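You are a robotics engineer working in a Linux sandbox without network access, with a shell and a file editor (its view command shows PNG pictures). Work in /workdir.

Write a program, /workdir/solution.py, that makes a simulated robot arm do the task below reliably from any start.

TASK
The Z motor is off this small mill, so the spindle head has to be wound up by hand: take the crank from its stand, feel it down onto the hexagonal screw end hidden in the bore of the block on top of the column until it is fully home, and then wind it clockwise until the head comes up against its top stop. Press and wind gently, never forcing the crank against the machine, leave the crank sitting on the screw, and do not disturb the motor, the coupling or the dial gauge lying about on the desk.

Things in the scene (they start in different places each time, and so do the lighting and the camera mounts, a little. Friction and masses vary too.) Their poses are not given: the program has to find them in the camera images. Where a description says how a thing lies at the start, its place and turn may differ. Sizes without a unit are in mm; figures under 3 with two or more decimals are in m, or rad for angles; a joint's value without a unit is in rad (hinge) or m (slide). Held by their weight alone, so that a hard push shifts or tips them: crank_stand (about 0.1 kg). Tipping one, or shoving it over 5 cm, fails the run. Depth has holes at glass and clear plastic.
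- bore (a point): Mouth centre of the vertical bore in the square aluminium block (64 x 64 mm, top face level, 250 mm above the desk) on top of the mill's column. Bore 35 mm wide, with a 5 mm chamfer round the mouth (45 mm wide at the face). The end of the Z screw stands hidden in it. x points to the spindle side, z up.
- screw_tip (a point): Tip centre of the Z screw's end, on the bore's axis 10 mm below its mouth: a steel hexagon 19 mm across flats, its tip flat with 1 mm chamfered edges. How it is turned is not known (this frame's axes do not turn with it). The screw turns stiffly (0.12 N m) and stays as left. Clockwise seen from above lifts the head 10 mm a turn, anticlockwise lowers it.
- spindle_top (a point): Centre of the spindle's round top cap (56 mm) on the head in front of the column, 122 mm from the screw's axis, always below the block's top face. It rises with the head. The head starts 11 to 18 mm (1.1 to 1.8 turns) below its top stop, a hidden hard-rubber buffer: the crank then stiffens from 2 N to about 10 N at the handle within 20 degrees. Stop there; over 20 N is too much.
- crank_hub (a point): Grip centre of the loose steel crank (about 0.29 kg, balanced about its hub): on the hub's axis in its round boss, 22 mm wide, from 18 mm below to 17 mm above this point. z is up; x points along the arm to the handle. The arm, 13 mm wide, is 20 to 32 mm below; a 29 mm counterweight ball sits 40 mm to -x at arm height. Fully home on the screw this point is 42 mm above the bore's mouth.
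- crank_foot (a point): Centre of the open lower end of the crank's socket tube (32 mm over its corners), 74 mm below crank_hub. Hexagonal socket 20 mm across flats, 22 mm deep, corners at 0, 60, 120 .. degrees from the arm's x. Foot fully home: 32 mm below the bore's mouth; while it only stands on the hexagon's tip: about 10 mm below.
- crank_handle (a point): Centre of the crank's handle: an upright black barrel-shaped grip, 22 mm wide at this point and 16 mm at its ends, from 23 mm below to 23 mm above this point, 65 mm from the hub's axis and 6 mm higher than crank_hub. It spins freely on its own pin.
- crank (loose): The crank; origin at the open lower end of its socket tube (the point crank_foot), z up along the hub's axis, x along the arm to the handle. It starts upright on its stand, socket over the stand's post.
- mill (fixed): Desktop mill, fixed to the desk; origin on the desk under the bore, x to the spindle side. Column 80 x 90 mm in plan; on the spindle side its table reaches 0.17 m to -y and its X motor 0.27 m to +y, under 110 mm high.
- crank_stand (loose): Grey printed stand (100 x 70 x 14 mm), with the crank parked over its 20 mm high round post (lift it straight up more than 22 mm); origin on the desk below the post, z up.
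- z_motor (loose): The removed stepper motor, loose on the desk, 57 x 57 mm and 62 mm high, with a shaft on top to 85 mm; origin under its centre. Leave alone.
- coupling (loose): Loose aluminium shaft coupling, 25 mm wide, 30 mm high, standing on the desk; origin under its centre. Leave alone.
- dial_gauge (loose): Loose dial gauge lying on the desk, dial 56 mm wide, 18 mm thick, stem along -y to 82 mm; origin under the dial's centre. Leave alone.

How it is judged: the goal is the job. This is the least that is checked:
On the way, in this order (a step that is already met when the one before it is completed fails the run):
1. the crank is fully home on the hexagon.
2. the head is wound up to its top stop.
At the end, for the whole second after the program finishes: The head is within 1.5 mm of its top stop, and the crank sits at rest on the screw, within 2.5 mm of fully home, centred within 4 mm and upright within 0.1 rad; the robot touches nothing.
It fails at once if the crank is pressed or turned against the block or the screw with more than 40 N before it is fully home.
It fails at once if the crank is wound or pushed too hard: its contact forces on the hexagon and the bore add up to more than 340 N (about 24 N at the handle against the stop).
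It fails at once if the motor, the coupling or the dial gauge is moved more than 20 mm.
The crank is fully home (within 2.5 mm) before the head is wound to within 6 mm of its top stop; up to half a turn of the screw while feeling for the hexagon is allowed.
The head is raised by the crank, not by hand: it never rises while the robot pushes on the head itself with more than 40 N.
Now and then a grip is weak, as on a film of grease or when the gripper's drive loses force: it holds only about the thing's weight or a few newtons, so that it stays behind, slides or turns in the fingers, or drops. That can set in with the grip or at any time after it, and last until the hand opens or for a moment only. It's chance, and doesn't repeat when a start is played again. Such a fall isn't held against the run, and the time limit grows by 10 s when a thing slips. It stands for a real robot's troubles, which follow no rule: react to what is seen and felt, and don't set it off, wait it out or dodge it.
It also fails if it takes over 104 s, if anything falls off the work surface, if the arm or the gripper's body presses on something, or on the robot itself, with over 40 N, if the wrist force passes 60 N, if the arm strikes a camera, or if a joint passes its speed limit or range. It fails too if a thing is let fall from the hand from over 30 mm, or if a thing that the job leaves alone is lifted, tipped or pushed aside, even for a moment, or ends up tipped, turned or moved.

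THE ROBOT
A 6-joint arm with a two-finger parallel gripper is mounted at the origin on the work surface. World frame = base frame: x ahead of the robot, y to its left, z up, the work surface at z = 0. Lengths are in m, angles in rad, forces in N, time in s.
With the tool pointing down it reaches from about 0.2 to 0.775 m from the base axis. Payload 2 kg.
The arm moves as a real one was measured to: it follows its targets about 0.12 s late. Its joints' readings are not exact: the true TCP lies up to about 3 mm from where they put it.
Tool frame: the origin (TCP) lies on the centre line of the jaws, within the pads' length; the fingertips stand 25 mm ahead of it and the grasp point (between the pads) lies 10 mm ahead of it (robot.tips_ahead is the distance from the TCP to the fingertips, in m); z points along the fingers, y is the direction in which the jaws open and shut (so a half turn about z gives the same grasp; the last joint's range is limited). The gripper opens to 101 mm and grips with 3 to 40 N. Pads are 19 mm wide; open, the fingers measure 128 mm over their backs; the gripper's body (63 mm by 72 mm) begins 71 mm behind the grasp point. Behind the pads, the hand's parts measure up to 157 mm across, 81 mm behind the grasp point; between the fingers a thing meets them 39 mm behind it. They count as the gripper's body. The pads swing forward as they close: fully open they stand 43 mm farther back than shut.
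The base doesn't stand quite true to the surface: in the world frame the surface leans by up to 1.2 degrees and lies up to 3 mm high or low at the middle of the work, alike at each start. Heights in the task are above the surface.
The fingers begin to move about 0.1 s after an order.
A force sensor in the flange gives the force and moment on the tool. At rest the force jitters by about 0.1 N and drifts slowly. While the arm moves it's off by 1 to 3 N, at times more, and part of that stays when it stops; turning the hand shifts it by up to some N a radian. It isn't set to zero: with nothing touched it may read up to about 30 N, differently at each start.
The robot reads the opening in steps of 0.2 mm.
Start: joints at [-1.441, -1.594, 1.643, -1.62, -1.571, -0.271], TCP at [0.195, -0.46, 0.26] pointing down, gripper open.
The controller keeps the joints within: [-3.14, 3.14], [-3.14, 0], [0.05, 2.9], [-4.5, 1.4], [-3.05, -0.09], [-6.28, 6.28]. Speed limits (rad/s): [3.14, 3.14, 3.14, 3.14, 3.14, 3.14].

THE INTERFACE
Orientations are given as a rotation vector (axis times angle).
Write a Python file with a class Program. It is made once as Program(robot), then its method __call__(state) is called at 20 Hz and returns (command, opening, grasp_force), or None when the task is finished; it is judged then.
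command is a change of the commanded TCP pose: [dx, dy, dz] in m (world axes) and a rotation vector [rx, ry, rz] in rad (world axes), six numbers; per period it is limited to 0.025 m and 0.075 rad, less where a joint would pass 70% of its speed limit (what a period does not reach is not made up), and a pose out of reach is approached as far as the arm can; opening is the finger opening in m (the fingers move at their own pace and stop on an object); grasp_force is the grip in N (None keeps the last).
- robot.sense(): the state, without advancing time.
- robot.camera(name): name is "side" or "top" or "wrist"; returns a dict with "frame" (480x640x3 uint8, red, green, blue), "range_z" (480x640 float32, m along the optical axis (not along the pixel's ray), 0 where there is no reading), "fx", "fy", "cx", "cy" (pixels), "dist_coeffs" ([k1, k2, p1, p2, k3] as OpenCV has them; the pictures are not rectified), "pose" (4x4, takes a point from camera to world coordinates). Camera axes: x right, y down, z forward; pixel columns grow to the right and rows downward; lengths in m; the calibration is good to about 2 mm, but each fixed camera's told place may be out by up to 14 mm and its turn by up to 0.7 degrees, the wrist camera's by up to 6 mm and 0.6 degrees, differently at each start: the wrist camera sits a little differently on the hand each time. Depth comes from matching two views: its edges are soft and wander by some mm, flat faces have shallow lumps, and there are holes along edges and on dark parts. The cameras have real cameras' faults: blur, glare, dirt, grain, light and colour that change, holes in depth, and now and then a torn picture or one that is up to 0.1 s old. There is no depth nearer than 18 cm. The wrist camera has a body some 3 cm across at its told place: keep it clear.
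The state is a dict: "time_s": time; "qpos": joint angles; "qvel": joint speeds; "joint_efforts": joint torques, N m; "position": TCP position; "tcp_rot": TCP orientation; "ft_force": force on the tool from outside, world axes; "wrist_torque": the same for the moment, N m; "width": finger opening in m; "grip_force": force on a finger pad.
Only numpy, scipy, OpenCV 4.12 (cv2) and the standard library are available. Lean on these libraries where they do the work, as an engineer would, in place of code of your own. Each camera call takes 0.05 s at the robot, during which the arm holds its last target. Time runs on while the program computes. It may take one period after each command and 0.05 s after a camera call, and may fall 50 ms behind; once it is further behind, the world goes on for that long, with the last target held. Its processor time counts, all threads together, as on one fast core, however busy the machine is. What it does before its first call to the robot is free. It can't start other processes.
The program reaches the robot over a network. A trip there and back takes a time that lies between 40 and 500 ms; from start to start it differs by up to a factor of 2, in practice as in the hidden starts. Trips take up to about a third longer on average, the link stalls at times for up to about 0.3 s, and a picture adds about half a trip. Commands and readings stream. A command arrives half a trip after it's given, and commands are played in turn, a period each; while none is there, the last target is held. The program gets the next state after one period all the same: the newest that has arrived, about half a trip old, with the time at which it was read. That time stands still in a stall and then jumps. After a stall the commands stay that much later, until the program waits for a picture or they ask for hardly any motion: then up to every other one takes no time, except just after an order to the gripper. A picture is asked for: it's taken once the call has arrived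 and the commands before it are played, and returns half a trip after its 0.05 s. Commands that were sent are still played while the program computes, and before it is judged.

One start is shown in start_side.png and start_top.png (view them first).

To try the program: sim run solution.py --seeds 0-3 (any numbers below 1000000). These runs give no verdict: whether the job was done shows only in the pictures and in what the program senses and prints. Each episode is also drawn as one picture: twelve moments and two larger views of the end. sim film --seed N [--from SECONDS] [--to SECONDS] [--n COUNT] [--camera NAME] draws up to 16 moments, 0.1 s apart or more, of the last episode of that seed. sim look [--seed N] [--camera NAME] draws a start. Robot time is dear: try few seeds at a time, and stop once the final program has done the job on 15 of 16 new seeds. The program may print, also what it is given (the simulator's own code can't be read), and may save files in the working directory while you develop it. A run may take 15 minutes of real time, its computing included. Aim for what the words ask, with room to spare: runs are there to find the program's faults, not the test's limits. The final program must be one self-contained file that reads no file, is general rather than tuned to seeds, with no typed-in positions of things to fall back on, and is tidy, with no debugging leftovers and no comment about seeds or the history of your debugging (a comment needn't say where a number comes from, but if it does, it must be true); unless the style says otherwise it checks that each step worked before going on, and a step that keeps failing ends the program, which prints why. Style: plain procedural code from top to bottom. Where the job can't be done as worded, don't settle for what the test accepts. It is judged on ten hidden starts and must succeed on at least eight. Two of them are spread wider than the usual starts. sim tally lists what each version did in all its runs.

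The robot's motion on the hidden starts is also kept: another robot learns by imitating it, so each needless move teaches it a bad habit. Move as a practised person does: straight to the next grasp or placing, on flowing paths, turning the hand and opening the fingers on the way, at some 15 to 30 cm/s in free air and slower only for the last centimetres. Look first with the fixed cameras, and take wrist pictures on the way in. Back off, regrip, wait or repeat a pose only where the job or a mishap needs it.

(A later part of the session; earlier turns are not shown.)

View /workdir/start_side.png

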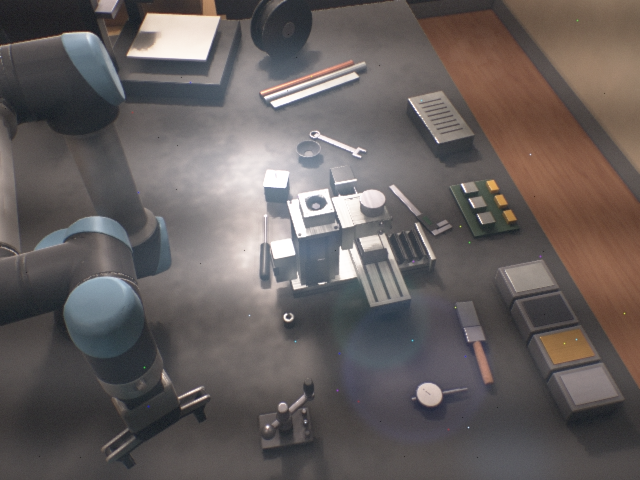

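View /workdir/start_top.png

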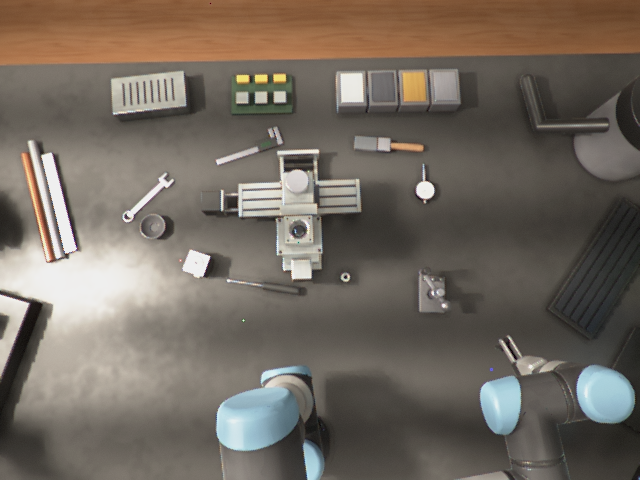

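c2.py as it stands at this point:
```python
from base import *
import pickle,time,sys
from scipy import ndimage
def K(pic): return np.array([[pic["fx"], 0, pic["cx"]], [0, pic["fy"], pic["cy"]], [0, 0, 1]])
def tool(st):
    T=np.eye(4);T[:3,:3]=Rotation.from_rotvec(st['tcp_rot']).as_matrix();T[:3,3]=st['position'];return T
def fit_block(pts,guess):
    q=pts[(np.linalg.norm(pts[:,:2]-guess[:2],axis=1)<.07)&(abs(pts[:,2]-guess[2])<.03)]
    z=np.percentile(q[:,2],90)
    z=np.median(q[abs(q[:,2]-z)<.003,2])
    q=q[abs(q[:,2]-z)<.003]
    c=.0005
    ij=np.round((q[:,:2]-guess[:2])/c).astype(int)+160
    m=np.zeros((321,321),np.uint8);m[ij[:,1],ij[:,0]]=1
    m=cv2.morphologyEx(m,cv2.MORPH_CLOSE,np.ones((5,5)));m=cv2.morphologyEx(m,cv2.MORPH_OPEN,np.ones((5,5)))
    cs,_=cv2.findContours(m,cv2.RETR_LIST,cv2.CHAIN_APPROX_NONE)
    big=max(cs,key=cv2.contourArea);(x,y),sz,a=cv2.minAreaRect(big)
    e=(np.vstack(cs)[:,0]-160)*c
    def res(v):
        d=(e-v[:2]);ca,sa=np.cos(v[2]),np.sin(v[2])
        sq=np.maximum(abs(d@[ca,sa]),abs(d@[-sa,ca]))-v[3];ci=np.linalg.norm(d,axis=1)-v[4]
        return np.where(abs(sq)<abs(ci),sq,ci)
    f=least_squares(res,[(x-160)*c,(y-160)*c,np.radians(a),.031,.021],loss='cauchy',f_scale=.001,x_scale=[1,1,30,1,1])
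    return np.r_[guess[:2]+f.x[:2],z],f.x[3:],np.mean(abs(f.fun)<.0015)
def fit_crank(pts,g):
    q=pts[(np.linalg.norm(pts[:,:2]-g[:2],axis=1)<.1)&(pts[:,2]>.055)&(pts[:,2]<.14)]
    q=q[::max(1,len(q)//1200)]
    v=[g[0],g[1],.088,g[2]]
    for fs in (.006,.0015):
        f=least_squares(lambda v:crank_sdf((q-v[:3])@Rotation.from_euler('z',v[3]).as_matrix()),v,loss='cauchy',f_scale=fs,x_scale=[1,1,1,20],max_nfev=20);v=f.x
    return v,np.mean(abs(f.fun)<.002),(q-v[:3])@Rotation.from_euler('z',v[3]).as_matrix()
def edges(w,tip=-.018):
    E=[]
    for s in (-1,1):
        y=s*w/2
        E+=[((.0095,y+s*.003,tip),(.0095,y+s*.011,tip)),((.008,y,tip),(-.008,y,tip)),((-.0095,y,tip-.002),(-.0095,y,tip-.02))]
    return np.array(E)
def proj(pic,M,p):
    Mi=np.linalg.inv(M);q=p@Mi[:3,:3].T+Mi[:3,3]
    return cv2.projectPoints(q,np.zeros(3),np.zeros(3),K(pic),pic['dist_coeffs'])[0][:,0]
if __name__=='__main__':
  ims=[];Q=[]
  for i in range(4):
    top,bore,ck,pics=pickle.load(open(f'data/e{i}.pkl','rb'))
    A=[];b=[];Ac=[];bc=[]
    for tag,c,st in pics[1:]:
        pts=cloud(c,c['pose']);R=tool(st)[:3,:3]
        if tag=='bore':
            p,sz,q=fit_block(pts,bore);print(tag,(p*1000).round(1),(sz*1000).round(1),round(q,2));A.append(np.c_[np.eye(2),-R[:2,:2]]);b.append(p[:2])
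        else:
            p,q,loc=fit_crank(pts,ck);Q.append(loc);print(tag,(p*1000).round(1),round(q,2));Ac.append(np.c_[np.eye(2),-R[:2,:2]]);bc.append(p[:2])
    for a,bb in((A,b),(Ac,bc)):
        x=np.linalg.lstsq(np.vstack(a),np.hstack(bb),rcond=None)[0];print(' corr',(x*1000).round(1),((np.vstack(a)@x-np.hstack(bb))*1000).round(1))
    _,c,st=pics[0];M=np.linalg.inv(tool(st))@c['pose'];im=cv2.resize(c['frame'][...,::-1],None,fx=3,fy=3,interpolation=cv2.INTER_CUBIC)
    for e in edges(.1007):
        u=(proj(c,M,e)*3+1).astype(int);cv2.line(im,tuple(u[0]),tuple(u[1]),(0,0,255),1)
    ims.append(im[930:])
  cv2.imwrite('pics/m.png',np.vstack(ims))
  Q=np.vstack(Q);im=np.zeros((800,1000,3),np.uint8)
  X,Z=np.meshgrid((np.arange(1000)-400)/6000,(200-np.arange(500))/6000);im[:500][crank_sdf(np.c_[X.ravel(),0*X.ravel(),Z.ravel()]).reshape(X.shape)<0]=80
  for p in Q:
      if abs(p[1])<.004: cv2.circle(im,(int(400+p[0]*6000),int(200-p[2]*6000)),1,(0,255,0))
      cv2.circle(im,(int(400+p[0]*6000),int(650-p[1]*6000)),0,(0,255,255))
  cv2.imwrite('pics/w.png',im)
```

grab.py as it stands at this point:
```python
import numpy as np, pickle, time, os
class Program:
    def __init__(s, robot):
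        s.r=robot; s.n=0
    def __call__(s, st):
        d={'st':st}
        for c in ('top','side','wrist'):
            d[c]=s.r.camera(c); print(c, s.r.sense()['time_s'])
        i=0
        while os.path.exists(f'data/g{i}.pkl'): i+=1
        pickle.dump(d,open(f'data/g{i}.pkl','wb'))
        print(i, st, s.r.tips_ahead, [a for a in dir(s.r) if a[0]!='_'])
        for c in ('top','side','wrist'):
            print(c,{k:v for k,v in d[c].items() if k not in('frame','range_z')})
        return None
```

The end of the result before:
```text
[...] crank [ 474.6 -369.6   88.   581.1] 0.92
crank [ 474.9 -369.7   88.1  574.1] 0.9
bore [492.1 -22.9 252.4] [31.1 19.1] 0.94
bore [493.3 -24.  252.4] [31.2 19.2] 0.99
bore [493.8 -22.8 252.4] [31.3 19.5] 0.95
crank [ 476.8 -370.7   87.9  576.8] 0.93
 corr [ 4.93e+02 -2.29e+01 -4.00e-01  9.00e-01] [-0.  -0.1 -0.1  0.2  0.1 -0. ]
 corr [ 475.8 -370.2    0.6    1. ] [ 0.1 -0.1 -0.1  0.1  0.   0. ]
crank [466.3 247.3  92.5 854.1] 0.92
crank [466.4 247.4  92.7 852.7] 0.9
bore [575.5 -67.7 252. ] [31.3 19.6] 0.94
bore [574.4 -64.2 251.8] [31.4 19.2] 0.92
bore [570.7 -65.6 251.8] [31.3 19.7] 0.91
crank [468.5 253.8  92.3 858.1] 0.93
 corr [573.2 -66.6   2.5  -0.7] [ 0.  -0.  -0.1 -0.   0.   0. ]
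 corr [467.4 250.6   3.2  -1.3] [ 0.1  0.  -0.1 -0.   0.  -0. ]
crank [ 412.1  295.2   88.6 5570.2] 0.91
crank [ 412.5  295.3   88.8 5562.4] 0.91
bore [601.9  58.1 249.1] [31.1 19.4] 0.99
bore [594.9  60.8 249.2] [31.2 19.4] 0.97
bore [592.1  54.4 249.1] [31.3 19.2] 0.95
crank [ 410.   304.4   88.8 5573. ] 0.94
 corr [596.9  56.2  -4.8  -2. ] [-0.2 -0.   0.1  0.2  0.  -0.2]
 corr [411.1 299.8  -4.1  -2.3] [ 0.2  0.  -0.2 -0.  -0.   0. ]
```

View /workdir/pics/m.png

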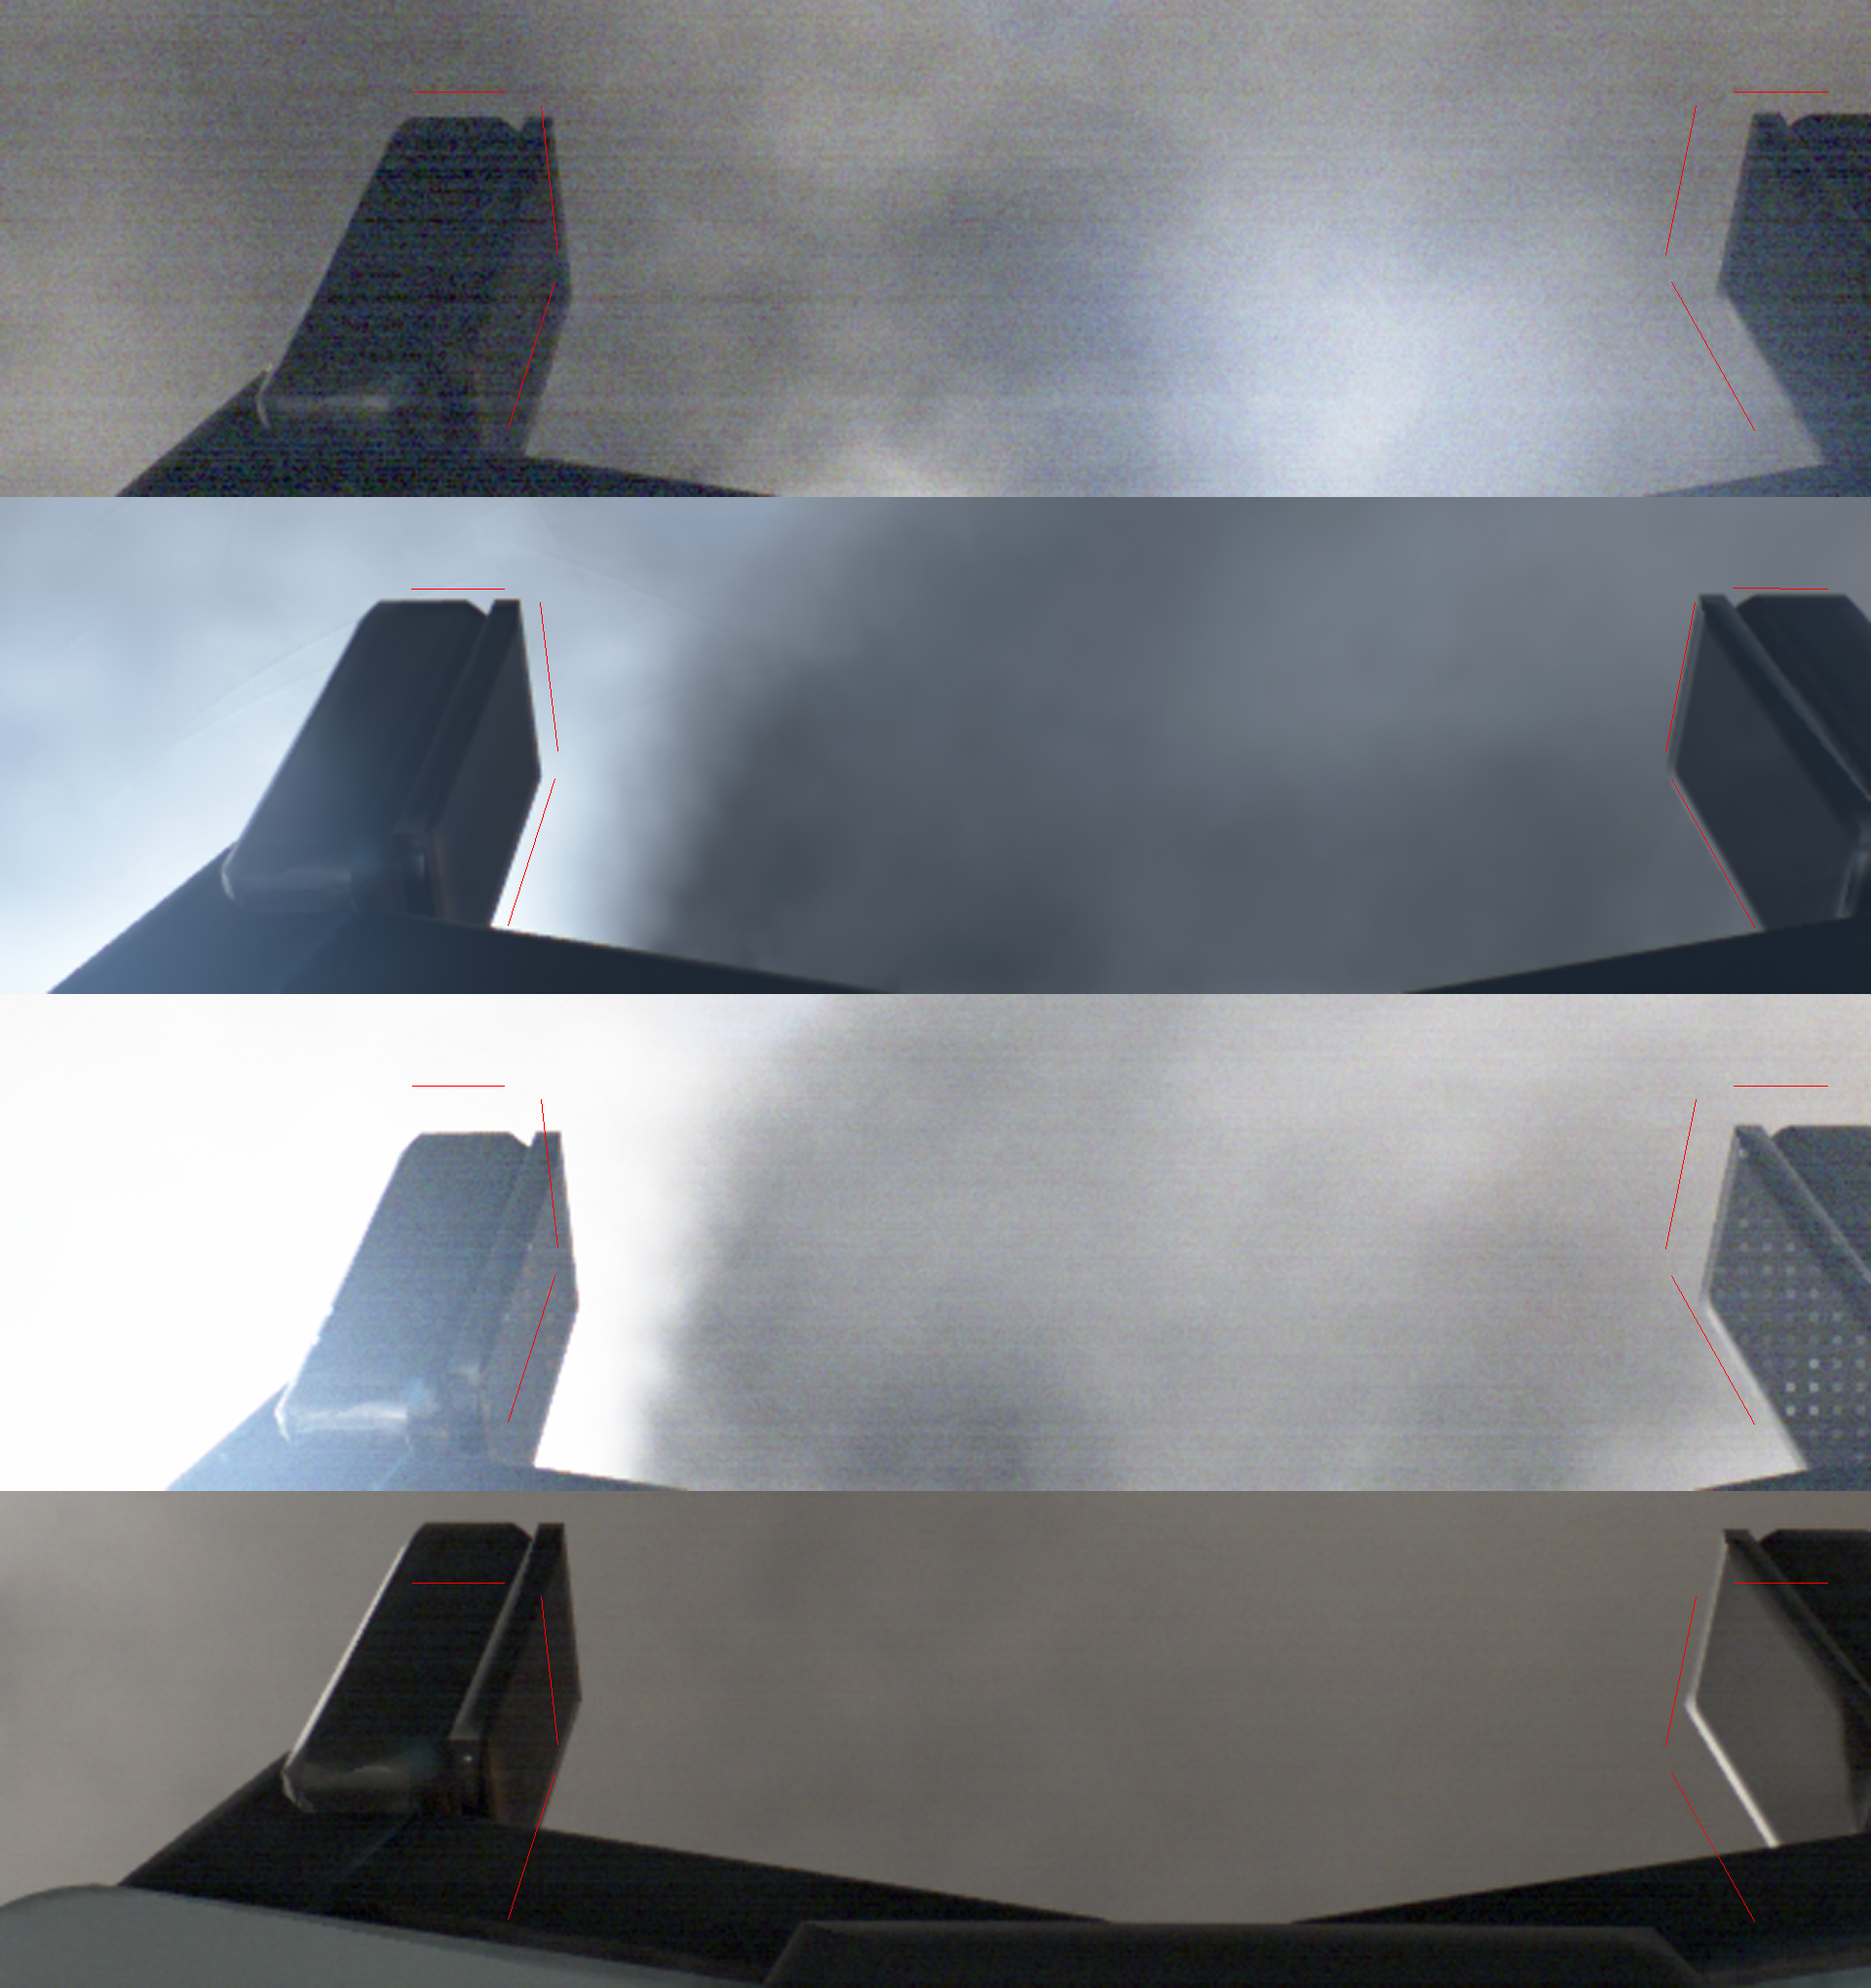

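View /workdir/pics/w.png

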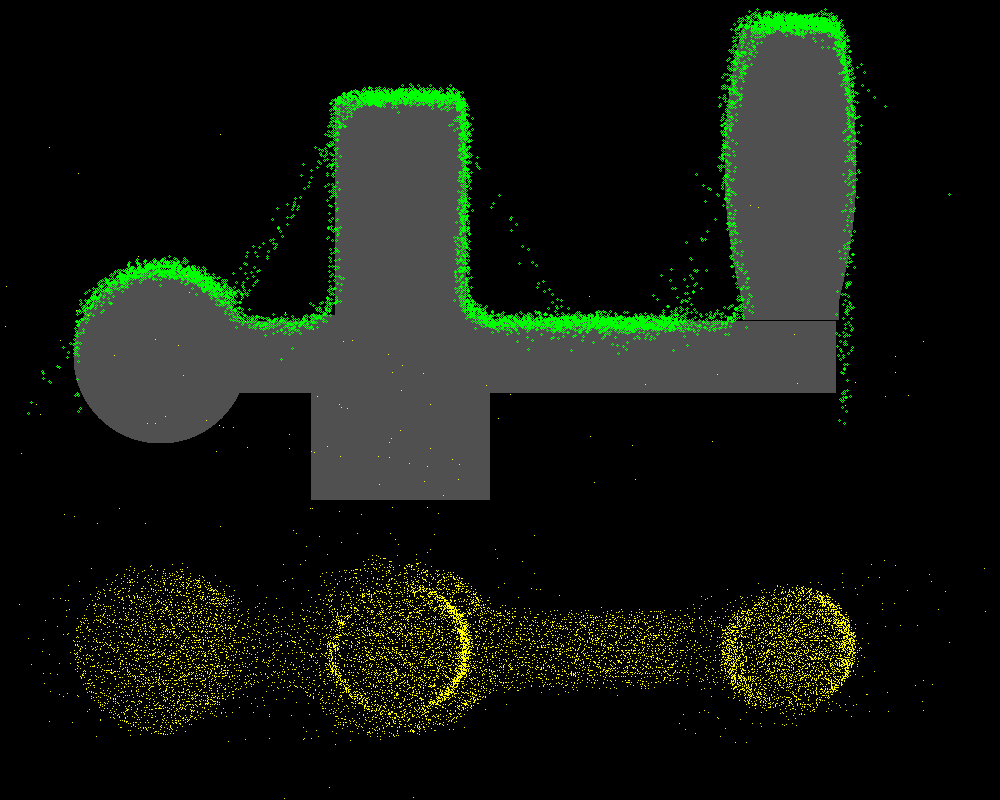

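```bash
cd /workdir; cat > c3.py <<'E'
from c2 import *
from scipy.optimize import minimize
def calib(c,st,grow=0.,rgb=True):
    M=np.linalg.inv(tool(st))@c['pose']
    E=edges(st['width']);t=np.linspace(0,1,12)[:,None]
    P=(E[:,None,0]*(1-t)+E[:,None,1]*t).reshape(-1,3)
    hand=cv2.medianBlur((c['range_z']<.22).astype(np.uint8),5)
    hand=cv2.morphologyEx(hand,cv2.MORPH_CLOSE,np.ones((7,7)))
    sd=cv2.distanceTransform(1-hand,cv2.DIST_L2,5)-cv2.distanceTransform(hand,cv2.DIST_L2,5)
    def px(v):
        q=Rotation.from_rotvec([0,0,v[3]]).apply((P-M[:3,3]-v[:3])@M[:3,:3])
        return cv2.projectPoints(q,np.zeros(3),np.zeros(3),K(c),c['dist_coeffs'])[0][:,0]
    def res(v):
        u=px(v);return np.r_[ndimage.map_coordinates(sd,u.T[::-1],order=1,mode='nearest')+grow,v[3]/.003]
    f=least_squares(res,np.zeros(4),loss='soft_l1',f_scale=2,x_scale=.001,diff_step=None)
    v=f.x
    g=cv2.GaussianBlur(np.log(c['frame'].astype(np.float32).mean(2)+20),(0,0),1.2)
    u=px(v).reshape(6,12,2);d=u[:,-1]-u[:,0];n=d[:,::-1]*[1,-1];n/=np.linalg.norm(n,axis=1)[:,None]
    for k in range(6):
        a=u[k,6]+5*n[k];b=u[k,6]-5*n[k]
        if ndimage.map_coordinates(sd,[[a[1]],[a[0]]],mode='nearest',order=1)<ndimage.map_coordinates(sd,[[b[1]],[b[0]]],mode='nearest',order=1):n[k]*=-1
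    s=np.arange(-7,7.1,.5)
    S=u[:,:,None]+s[:,None]*n[:,None,None]
    pr=ndimage.map_coordinates(g,[S[...,1],S[...,0]],order=1,mode='nearest').mean(1)
    gr=np.gradient(pr,axis=1);off=s[gr.argmax(1)]
    f2=least_squares(lambda v:np.r_[(((px(v).reshape(6,12,2)-u)*n[:,None]).sum(2)-off[:,None]).ravel(),v[3]/.003],v,loss='soft_l1',f_scale=1,x_scale=.001)
    return v,np.mean(abs(f.fun)),off,f2.x,np.mean(abs(f2.fun))
if __name__=='__main__':
  np.set_printoptions(suppress=True,linewidth=200)
  tr=[(-.6,-1.7),(0,1),(2.8,-1),(-4.5,-2.1)]
  for i in range(4):
    top,bore,ck,pics=pickle.load(open(f'data/e{i}.pkl','rb'))
    v,e,off,v2,e2=calib(*pics[0][1:],grow=3.5);print(tr[i],(v*1000).round(1),e.round(2),off,(v2*1000).round(1),e2.round(2))
  for i in range(12):
    d=pickle.load(open(f'data/g{i}.pkl','rb'))
    v,e,off,v2,e2=calib(d['wrist'],d['st'],grow=3.5);print(i,(v*1000).round(1),e.round(2),off,(v2*1000).round(1),e2.round(2))
E
python3 c3.py
```

```text
(-0.6, -1.7) [-0.9 -2.4  4.5 -3.2] 0.99 [-1.  -1.5 -1.5 -1.  -1.  -3.5] [-1.5 -2.2  5.7 -4.4] 0.79
(0, 1) [-0.7  1.2  1.7 -4.1] 1.47 [-2.  -1.5 -1.  -2.  -2.  -4. ] [-1.3  1.2  3.3 -5.2] 0.85
(2.8, -1) [ 2.8 -2.4  2.2 -1.7] 1.14 [-2.  -2.5 -2.   0.  -1.  -4.5] [ 1.9 -1.9  3.8 -7.2] 0.88
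(-4.5, -2.1) [-3.7 -2.3 -3.5  7.3] 1.88 [-0.5 -2.  -2.   0.  -5.5 -5.5] [-5.5 -2.4 -0.6  5.5] 0.43
0 [ 2.6 -2.2  1.8 -2.2] 0.92 [-3.  -2.  -1.  -1.5 -2.5 -5. ] [ 1.9 -2.   3.8 -6.7] 0.89
1 [-0.7 -0.4 -5.1 -8.9] 1.75 [-1.  -2.  -2.  -3.  -5.5 -3.5] [-2.1 -0.7 -2.2 -4.9] 0.42
2 [2.  3.  1.2 3.3] 1.37 [-2.  -3.  -2.   0.5 -3.5 -4.5] [ 0.5  3.3  3.6 -2.5] 0.4
3 [-0.8 -0.8  2.2 -1.1] 1.41 [-1.5 -2.5 -2.  -1.  -5.5 -4.5] [-2.4 -0.8  5.  -2.3] 0.32
4 [ 4.1 -2.1 -0.1 12.2] 1.27 [-2.5 -2.  -1.   0.5 -4.5 -4.5] [ 2.8 -2.   2.3  5.5] 0.24
5 [-4.1 -2.2 -3.2  4.9] 1.68 [-1.  -1.5 -1.5 -1.5 -5.  -4. ] [-5.4 -2.4 -0.7  5.3] 0.41
6 [-1.1 -2.3  4.5 -3.4] 1.4 [-1.5 -1.5 -1.  -2.  -1.5 -3.5] [-1.6 -2.2  5.8 -3.8] 0.78
7 [-0.5  1.1  1.8 -2.6] 1.68 [-1.5 -1.  -1.  -1.  -1.5 -4.5] [-1.1  1.2  3.1 -4.7] 0.93
8 [0.3 1.  2.  9.4] 1.52 [-2.5 -1.5 -1.  -1.5 -1.  -2.5] [-0.   1.2  3.3  5.9] 0.71
9 [-0.3 -3.2  1.2  2.2] 1.09 [-1.  -2.  -2.   0.  -5.5 -5.5] [-2.  -3.2  4.  -0.3] 0.42
10 [ 4.6 -2.9 -1.8  8.8] 1.32 [-3.5 -3.  -2.  -2.5 -6.  -5. ] [ 3.1 -2.8  1.7  5.5] 0.58
11 [ 3.4  3.1 -1.9 -3. ] 1.3 [-1.  -2.5 -2.  -0.5 -3.  -3. ] [ 2.2  3.2  0.2 -4.4] 0.29
```

```bash
cd /workdir; cat > percep.py <<'E'
from types import SimpleNamespace

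import cv2
import numpy as np
from scipy import ndimage
from scipy.optimize import least_squares
from scipy.spatial.transform import Rotation

cv2.setNumThreads(1)

DT = 0.05
UP = np.array([0.0, 0.0, 1.0])

# The things, in m. Crank sizes are measured from its hub point.
BLOCK_TOP = 0.250
HUB_ON_STAND = 0.088
FOOT = 0.074
TIP_DEPTH = 0.010
HOME_DEPTH = 0.032

# The height map of the desk.
CELL = 0.005
MAP_ORIGIN = np.array([0.0, -0.65])
MAP_SHAPE = (170, 260)


def transform(rotation, position):
    pose = np.eye(4)
    pose[:3, :3], pose[:3, 3] = rotation.as_matrix(), position
    return pose


def intrinsics(pic):
    return np.array([[pic["fx"], 0, pic["cx"]], [0, pic["fy"], pic["cy"]], [0, 0, 1]])


def cloud(pic, pose, step):
    """The depth readings of every step-th pixel as points, for a camera at the given pose."""
    depth = pic["range_z"][::step, ::step]
    v, u = np.nonzero(depth > 0)
    if len(u) == 0:
        return np.zeros((0, 3))
    pixels = step * np.stack([u, v], 1).astype(np.float32)
    rays = cv2.undistortPoints(pixels[:, None], intrinsics(pic), pic["dist_coeffs"])[:, 0]
    z = depth[v, u, None]
    return np.hstack([rays * z, z]) @ pose[:3, :3].T + pose[:3, 3]


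def desk_plane(pic):
    """The desk as z = a x + b y + c in the world, as this camera sees it."""
    pts = cloud(pic, pic["pose"], 8)
    pts = pts[(np.hypot(pts[:, 0], pts[:, 1]) < 0.85) & (abs(pts[:, 2]) < 0.04)]
    rows = np.c_[pts[:, :2], np.ones(len(pts))]
    keep = np.ones(len(pts), bool)
    for tolerance in (0.02, 0.01, 0.006, 0.005, 0.005):
        plane = np.linalg.lstsq(rows[keep], pts[keep, 2], rcond=None)[0]
        keep = abs(rows @ plane - pts[:, 2]) < tolerance
    return plane


def height_map(pts):
    cells = np.round((pts[:, :2] - MAP_ORIGIN) / CELL).astype(int)
    inside = ((cells >= 0) & (cells < MAP_SHAPE)).all(1)
    heights = np.full(MAP_SHAPE, -1.0, np.float32)
    np.maximum.at(heights, tuple(cells[inside].T), pts[inside, 2].astype(np.float32))
    return heights


def mean_under(image, stencil):
    return cv2.filter2D(image.astype(np.float32), -1, np.float32(stencil / stencil.sum()))


def peak(score):
    return MAP_ORIGIN + CELL * np.array(np.unravel_index(score.argmax(), score.shape))


def spot_block(heights):
    """The block in the height map: a ring at its height with the lower column top around it."""
    radius = np.hypot(*(CELL * np.mgrid[-13:14, -13:14]))
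    face = mean_under(np.clip(1 - abs(heights - BLOCK_TOP) / 0.02, 0, 1), abs(radius - 0.026) < 0.005)
    column = mean_under(abs(heights - 0.21) < 0.02, abs(radius - 0.054) < 0.006)
    score = face + column
    return np.r_[peak(score), BLOCK_TOP] if score.max() > 1.0 else None


def crank_distance(pts, crank):
    """Signed distance of points from the surface of an upright crank at (x, y, z, heading)."""
    x, y, z = ((pts - crank[:3]) @ Rotation.from_rotvec(crank[3] * UP).as_matrix()).T

    def prism(outside, low, high):
        beyond = np.maximum(low - z, z - high)
        return np.hypot(np.maximum(outside, 0), np.maximum(beyond, 0)) + np.minimum(np.maximum(outside, beyond), 0)

    boss = prism(np.hypot(x, y) - 0.011, -0.020, 0.017)
    tube = prism(np.hypot(x, y) - 0.015, -FOOT, -0.019)
    arm = prism(np.maximum(abs(y) - 0.0065, abs(x - 0.017) - 0.057), -0.032, -0.020)
    ball = np.sqrt((x + 0.040) ** 2 + y ** 2 + (z + 0.026) ** 2) - 0.0145
    barrel = 0.011 - 0.003 * np.minimum(((z - 0.006) / 0.023) ** 2, 1)
    handle = prism(np.hypot(x - 0.065, y) - barrel, -0.020, 0.029)
    return np.min([boss, tube, arm, ball, handle], 0)


def fit_crank(pts, guess, scales):
    """Fit the crank to the points near a guess. Returns its pose and the points' distances."""
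    near = (np.linalg.norm(pts[:, :2] - guess[:2], axis=1) < 0.095) & (abs(pts[:, 2] - guess[2] - 0.004) < 0.04)
    pts = pts[near]
    if len(pts) < 40:
        return guess, np.ones(1)
    pts = pts[::len(pts) // 600 + 1]
    for scale in scales:
        fit = least_squares(lambda crank: crank_distance(pts, crank), guess, loss="cauchy",
                            f_scale=scale, x_scale=[1, 1, 1, 20], ftol=1e-3, max_nfev=20)
        guess = fit.x
    return guess, abs(fit.fun)


def spot_crank(heights, pts):
    """The crank in the height map: a thin raised bar with free room around it."""
    raised, taken = (heights > 0.04) & (heights < 0.135), heights > 0.03
    x, y = CELL * np.mgrid[-18:19, -18:19]
    bars = []
    for angle in np.arange(12) * np.pi / 12:
        along, across = x * np.cos(angle) + y * np.sin(angle), y * np.cos(angle) - x * np.sin(angle)
        off_bar = np.hypot(np.maximum(abs(along) - 0.052, 0), across)
        score = mean_under(raised, off_bar < 0.008) - 2 * mean_under(taken, abs(off_bar - 0.029) < 0.007)
        bars.append((score.max(), angle, *peak(score)))
    score, angle, x, y = max(bars)
    if score < 0.35:
        return None
    fits = [fit_crank(pts, np.array([x - 0.012 * np.cos(a), y - 0.012 * np.sin(a), HUB_ON_STAND, a]), [0.004])
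            for a in (angle, angle + np.pi)]
    return min(fits, key=lambda fit: np.mean(np.minimum(fit[1], 0.01)))[0]


def fit_block(pts, guess):
    """The bore's mouth, from the outline of the block's top face; None if that is not seen well."""
    pts = pts[(np.linalg.norm(pts[:, :2] - guess[:2], axis=1) < 0.07) & (abs(pts[:, 2] - guess[2]) < 0.015)]
    if len(pts) < 500:
        return None
    top = np.percentile(pts[:, 2], 85)
    top = np.median(pts[abs(pts[:, 2] - top) < 0.003, 2])
    pixel, middle = 0.0005, 160
    cells = np.round((pts[abs(pts[:, 2] - top) < 0.003, :2] - guess[:2]) / pixel).astype(int) + middle
    face = np.zeros((2 * middle, 2 * middle), np.uint8)
    face[cells[:, 1], cells[:, 0]] = 1
    for operation in (cv2.MORPH_CLOSE, cv2.MORPH_OPEN):
        face = cv2.morphologyEx(face, operation, np.ones((5, 5)))
    outlines = cv2.findContours(face, cv2.RETR_LIST, cv2.CHAIN_APPROX_NONE)[0]
    if not outlines:
        return None
    centre, _, angle = cv2.minAreaRect(max(outlines, key=cv2.contourArea))
    edge = (np.vstack(outlines)[:, 0] - middle) * pixel

    def misfit(block):
        offset, cos, sin = edge - block[:2], np.cos(block[2]), np.sin(block[2])
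        square = abs(offset @ [[cos, -sin], [sin, cos]]).max(1) - 0.0313
        mouth = np.linalg.norm(offset, axis=1) - 0.0195
        return np.where(abs(square) < abs(mouth), square, mouth)

    fit = least_squares(misfit, np.r_[(np.array(centre) - middle) * pixel, np.radians(angle)],
                        loss="cauchy", f_scale=0.001, x_scale=[1, 1, 30], ftol=1e-4)
    if np.sum(abs(fit.fun) < 0.0015) < 350:
        return None
    return np.r_[guess[:2] + fit.x[:2], top]


def wrist_mount_error(pic, state):
    """How far the wrist camera sits from its told place, in tool axes, from the wide open pads.

    The pads are too near to have depth, so their outline is that of a hole in the depth picture.
    """
    tool = transform(Rotation.from_rotvec(state["tcp_rot"]), state["position"])
    mount = np.linalg.inv(tool) @ pic["pose"]
    y, tip = state["width"] / 2, -0.018
    edges = [((0.0095, y + 0.003, tip), (0.0095, y + 0.011, tip)),
             ((0.008, y, tip), (-0.008, y, tip)),
             ((-0.0095, y, tip - 0.002), (-0.0095, y, tip - 0.020))]
    pad = np.vstack([np.linspace(a, b, 12) for a, b in edges])
    pads = np.vstack([pad, pad * [1, -1, 1]])
    hole = cv2.medianBlur(np.uint8(pic["range_z"] < 0.22), 5)
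    hole = cv2.morphologyEx(hole, cv2.MORPH_CLOSE, np.ones((7, 7)))
    outside = cv2.distanceTransform(1 - hole, cv2.DIST_L2, 5) - cv2.distanceTransform(hole, cv2.DIST_L2, 5)

    def misfit(error):
        seen = (pads - mount[:3, 3] - error[:3]) @ mount[:3, :3]
        pixels = cv2.projectPoints(seen, error[3] * UP, np.zeros(3), intrinsics(pic), pic["dist_coeffs"])[0][:, 0]
        halo = 3.5
        return np.r_[ndimage.map_coordinates(outside, pixels.T[::-1], order=1, mode="nearest") + halo, error[3] / 0.003]

    fit = least_squares(misfit, np.zeros(4), loss="soft_l1", f_scale=2, x_scale=0.001, ftol=1e-4)
    if np.median(abs(fit.fun)) > 2.5 or abs(fit.x[:3]).max() > 0.009:
        return None
    return fit.x[:3]
E
cat percep.py > ex2.py; cat >> ex2.py <<'E'
import pickle,os,time
def read(arm,state):
    arm.state=state
    arm.seen=arm.to_desk[:3,:3]@state['position']+arm.to_desk[:3,3]
    arm.force=arm.to_desk[:3,:3]@state['ft_force'];arm.moment=arm.to_desk[:3,:3]@state['wrist_torque']
def hand(yaw): return Rotation.from_rotvec(yaw*UP)*Rotation.from_rotvec([np.pi,0,0])
def step(arm,pos,yaw):
    R=arm.to_desk[:3,:3].T
    turn=(hand(yaw)*arm.rot.inv()).as_rotvec()
    c=np.r_[R@(pos-arm.pos),R@turn]
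    arm.pos,arm.yaw,arm.rot=np.array(pos),yaw,hand(yaw)
    return c,arm.opening,arm.grip
def hold(arm,t):
    for _ in range(round(t/DT)): yield step(arm,arm.pos,arm.yaw)
def glide(arm,legs):
    poses=[np.r_[arm.pos,arm.yaw]];times=[0]
    for pos,yaw,speed in legs:
        p=np.r_[pos,yaw];d=p-poses[-1]
        times.append(times[-1]+max(np.linalg.norm(d[:3])/speed,abs(d[3])/1.42,1e-3));poses.append(p)
    t=np.arange(-4,times[-1]/DT+5)*DT
    path=np.array([np.interp(t,times,c) for c in np.transpose(poses)]).T
    for _ in range(2): path=ndimage.uniform_filter1d(path,5,axis=0,mode='nearest')
    for p in path[1:]: yield step(arm,p[:3],p[3])
def wrist(arm):
    yield from hold(arm,.2)
    pic=arm.robot.camera('wrist');arm.pics.append((arm.tag,pic,arm.robot.sense()))
    pose=arm.to_desk@pic['pose'];pose[:3,3]+=arm.rot.apply(arm.mount)
    return cloud(pic,pose,2)
def q1(p): return np.arctan2(p[1],p[0])-np.arcsin(.1333/np.hypot(p[0],p[1]))
def run(arm):
    r=arm.robot;st=arm.state
    top=r.camera('top');side=r.camera('side');wp=r.camera('wrist')
    planes=[desk_plane(p) for p in (top,side,wp)];a,b,_=np.mean(planes,0)
    lv=Rotation.align_vectors([UP],[[-a,-b,1]])[0]
    arm.to_desk=transform(lv,[0,0,0]);read(arm,st)
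    arm.pos=arm.seen;arm.rot=lv*Rotation.from_rotvec(st['tcp_rot']);arm.yaw=st['qpos'][0]-st['qpos'][5]
    arm.mount=wrist_mount_error(wp,st)
    pts=cloud(top,top['pose'],1);h=pts[:,2]-pts[:,:2]@planes[0][:2]-planes[0][2];pts=lv.apply(pts);pts[:,2]=h
    H=height_map(pts);bore=spot_block(H);ck=spot_crank(H,pts);print(a,b,arm.mount,bore,ck)
    yaw=(ck[3]+np.pi)%(2*np.pi);arm.opening=.05;arm.tag='go'
    mid=(arm.pos+ck[:3])/2;mid[2]=.36
    yield from glide(arm,[(mid,(arm.yaw+yaw)/2,.28),(np.r_[ck[:2],.25],yaw,.28),(np.r_[ck[:2],.18],yaw,.28)])
    pts=yield from wrist(arm)
    ck,d=fit_crank(pts,ck,[.006,.0015]);print(ck,np.mean(d<.002))
    yaw+=(ck[3]-yaw)%(2*np.pi)-np.pi
    yield from glide(arm,[(ck[:3]+.05*UP,yaw,.2),(ck[:3]+.01*UP,yaw,.1)])
    arm.tag='grip';arm.opening=0;arm.grip=40
    yield from hold(arm,1.2)
    arm.tag='carry'
    side=np.array([-bore[1],bore[0],0]);side*=np.sign(side@(ck[:3]-bore))/np.linalg.norm(side)
    view=bore+.065*side+.115*UP;y2=q1(bore)+6.15
    yield from glide(arm,[(arm.pos+.04*UP,yaw,.12),(np.r_[arm.pos[:2],.38],yaw+(y2-yaw)*.6,.25),(view,q1(view)+6.15,.25)])
    pts=yield from wrist(arm)
    b=fit_block(pts,bore);print('bore',b);bore=b
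    held=np.r_[arm.pos-.01*UP,arm.yaw+np.pi];c,d=fit_crank(pts,held,[.004,.0015]);print('held',c-held,np.mean(d<.002))
    mouth=bore+.084*UP
    yield from glide(arm,[(mouth+.02*UP,y2,.15),(mouth+.003*UP,y2,.06)])
    yield from hold(arm,.4)
    f0=arm.force.copy();m0=arm.moment.copy();arm.tag='down';touched=False
    for i in range(400):
        f=arm.force-f0;depth=mouth[2]-arm.seen[2]
        lat=f[:2]*max(0,1-1.5/(np.linalg.norm(f[:2])+1e-9))*.0006
        vz=np.clip((f[2]-6)*.0008,-.005,.01)
        if f[2]>3 and not touched: touched=True;print('touch',depth,f);arm.tag='feel'
        w=-.35 if touched and depth<.014 else 0
        if depth>.027 and f[2]>4: break
        if f[2]>30: print('abort');return
        yield step(arm,arm.pos+np.r_[lat,vz]*DT,arm.yaw+w*DT)
    print('home',depth,f,arm.state['time_s']);arm.tag='wind'
    for i in range(500):
        f=arm.force-f0;m=arm.moment-m0
        lat=f[:2]*max(0,1-1.5/(np.linalg.norm(f[:2])+1e-9))*.0006
        vz=np.clip((f[2]-4)*.0004,-.005,.01)
        if m[2]>.75 or arm.state['qpos'][5]>5.9 or np.linalg.norm(f)>30: break
        yield step(arm,arm.pos+np.r_[lat,vz]*DT,arm.yaw-min(.7,i*.1)*DT)
    print('end',m,f,arm.state['qpos'][5]);arm.tag='end'
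    yield from hold(arm,.6)
    yield from wrist(arm)
    arm.opening=.05
    yield from hold(arm,.8)
    yield from glide(arm,[(arm.pos+.08*UP,arm.yaw,.2)])
    yield from wrist(arm)
class Program:
    def __init__(s,robot):
        s.a=SimpleNamespace(robot=robot,to_desk=np.eye(4),opening=.101,grip=None,pics=[],tag='start',pos=np.zeros(3),yaw=0);s.g=run(s.a);s.log=[]
    def __call__(s,st):
        read(s.a,st);a=s.a
        c=next(s.g,None)
        s.log.append((a.tag,st['time_s'],a.pos.copy(),a.yaw,a.seen,a.force,a.moment,st['width'],st['grip_force'],st['qpos']))
        if c is None:
            i=0
            while os.path.exists(f'data/x{i}.pkl'): i+=1
            pickle.dump((s.log,a.pics),open(f'data/x{i}.pkl','wb'));print('saved',i)
        return c
E
cat > plot.py <<'E'
import numpy as np,cv2,pickle,sys
def plot(log,t0=0,t1=1e9,W=1500,h=170):
    log=[l for l in log if t0<=l[1]<=t1]
    t=np.array([l[1] for l in log]);A=lambda k:np.array([l[k] for l in log])
    ref=next((l for l in log if l[0]=='down'),log[0])
    ser=[('F',A(5)-ref[5]),('M',A(6)-ref[6]),('Mz',(A(6)-ref[6])[:,2:]),('z cmd/seen mm',np.c_[A(2)[:,2],A(4)[:,2]]*1000),('xy mm',(A(2)[:,:2]-ref[2][:2])*1000),('q6',A(9)[:,5:]),('w,grip',np.c_[A(7)*1000,A(8)])]
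    im=np.full((h*len(ser),W,3),255,np.uint8);X=(60+(t-t[0])/(t[-1]-t[0])*(W-70)).astype(int)
    for k,(n,y) in enumerate(ser):
        lo,hi=y.min(),y.max()+1e-6
        for g in np.linspace(lo,hi,5):
            Y=int(k*h+h-10-(g-lo)/(hi-lo)*(h-20));cv2.line(im,(60,Y),(W,Y),(225,)*3);cv2.putText(im,f'{g:.2f}',(0,Y+4),0,.4,(0,0,0))
        for j in range(y.shape[1]):
            cv2.polylines(im,[np.c_[X,(k*h+h-10-(y[:,j]-lo)/(hi-lo)*(h-20)).astype(int)].astype(np.int32)],False,[(0,0,220),(0,150,0),(220,0,0)][j],1,cv2.LINE_AA)
        cv2.putText(im,n,(70,k*h+22),0,.5,(0,0,0))
    for i in range(1,len(log)):
        if log[i][0]!=log[i-1][0]: cv2.line(im,(X[i],0),(X[i],im.shape[0]),(160,)*3);cv2.putText(im,log[i][0],(X[i],35+12*(i%3)),0,.45,(0,0,0))
        if int(t[i])!=int(t[i-1]): cv2.putText(im,str(int(t[i])),(X[i],im.shape[0]-2),0,.4,(0,0,0))
    return im
if __name__=='__main__':
    log=pickle.load(open(sys.argv[1],'rb'))[0];cv2.imwrite('pics/p.png',plot(log,*map(float,sys.argv[2:])))
E
sim run ex2.py --seeds 6,0
```

```text
seed 6: ran (51.72 s, 0.57 s of it while the program computed)
  peaks (forces smoothed over 0.04 s; joint_speed as a share of its limit): {'wrist_N': 18.03, 'joint_speed': 0.45}
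  printed:
    0.0048573358106377765 0.008587580595966588 [-0.00086287 -0.00235525  0.00450986] [0.5   0.075 0.25 ] [ 0.47394306 -0.26417985  0.08450304  5.57475241]
    [ 0.47379894 -0.25233018  0.08600501  5.50441719] 0.9365384615384615
    bore [0.49831796 0.08089507 0.24840232]
    held [ 0.00036419  0.00016084 -0.00064563 -0.00853579] 0.8246205733558178
    touch 0.010763980556461106 [0.06833477 0.53893963 3.85574234]
    home 0.014471216380711027 [-0.27331882 -0.93231331  9.66661882] 32.6333
    end [4.0416706  0.79974039 0.2654669 ] [-3.75439031  8.79403188  1.10071238] 5.92032
    saved 1
seed 0: ran (45.01 s, 0.97 s of it while the program computed)
  peaks (forces smoothed over 0.04 s; joint_speed as a share of its limit): {'wrist_N': 20.47, 'joint_speed': 0.38}
  printed:
    -0.0005743558755777339 0.014738936520852711 [ 0.00318173 -0.00229832  0.00160055] [ 0.585 -0.065  0.25 ] [0.48186258 0.25792747 0.08377784 0.86310659]
    [0.46841815 0.25100253 0.0873948  0.85893698] 0.9447236180904522
    bore [ 0.57360645 -0.06259604  0.25074885]
    held [ 0.00039587  0.00033373 -0.00074983  0.00621795] 0.825
    touch 0.00983816385525621 [-0.7545964   0.07103979  3.946882  ]
    home 0.014796473007208821 [1.03120911 0.06570597 5.35610253] 33.3583
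    end [5.4153284  4.85598955 0.77360064] [-16.00679037   7.77003508   4.0150806 ] -1.1126880000000001
    saved 0
seed 0 drawn, picture: /workdir/pics/film_18_0.png
seed 6 drawn, picture: /workdir/pics/film_18_6.png
2 run
```

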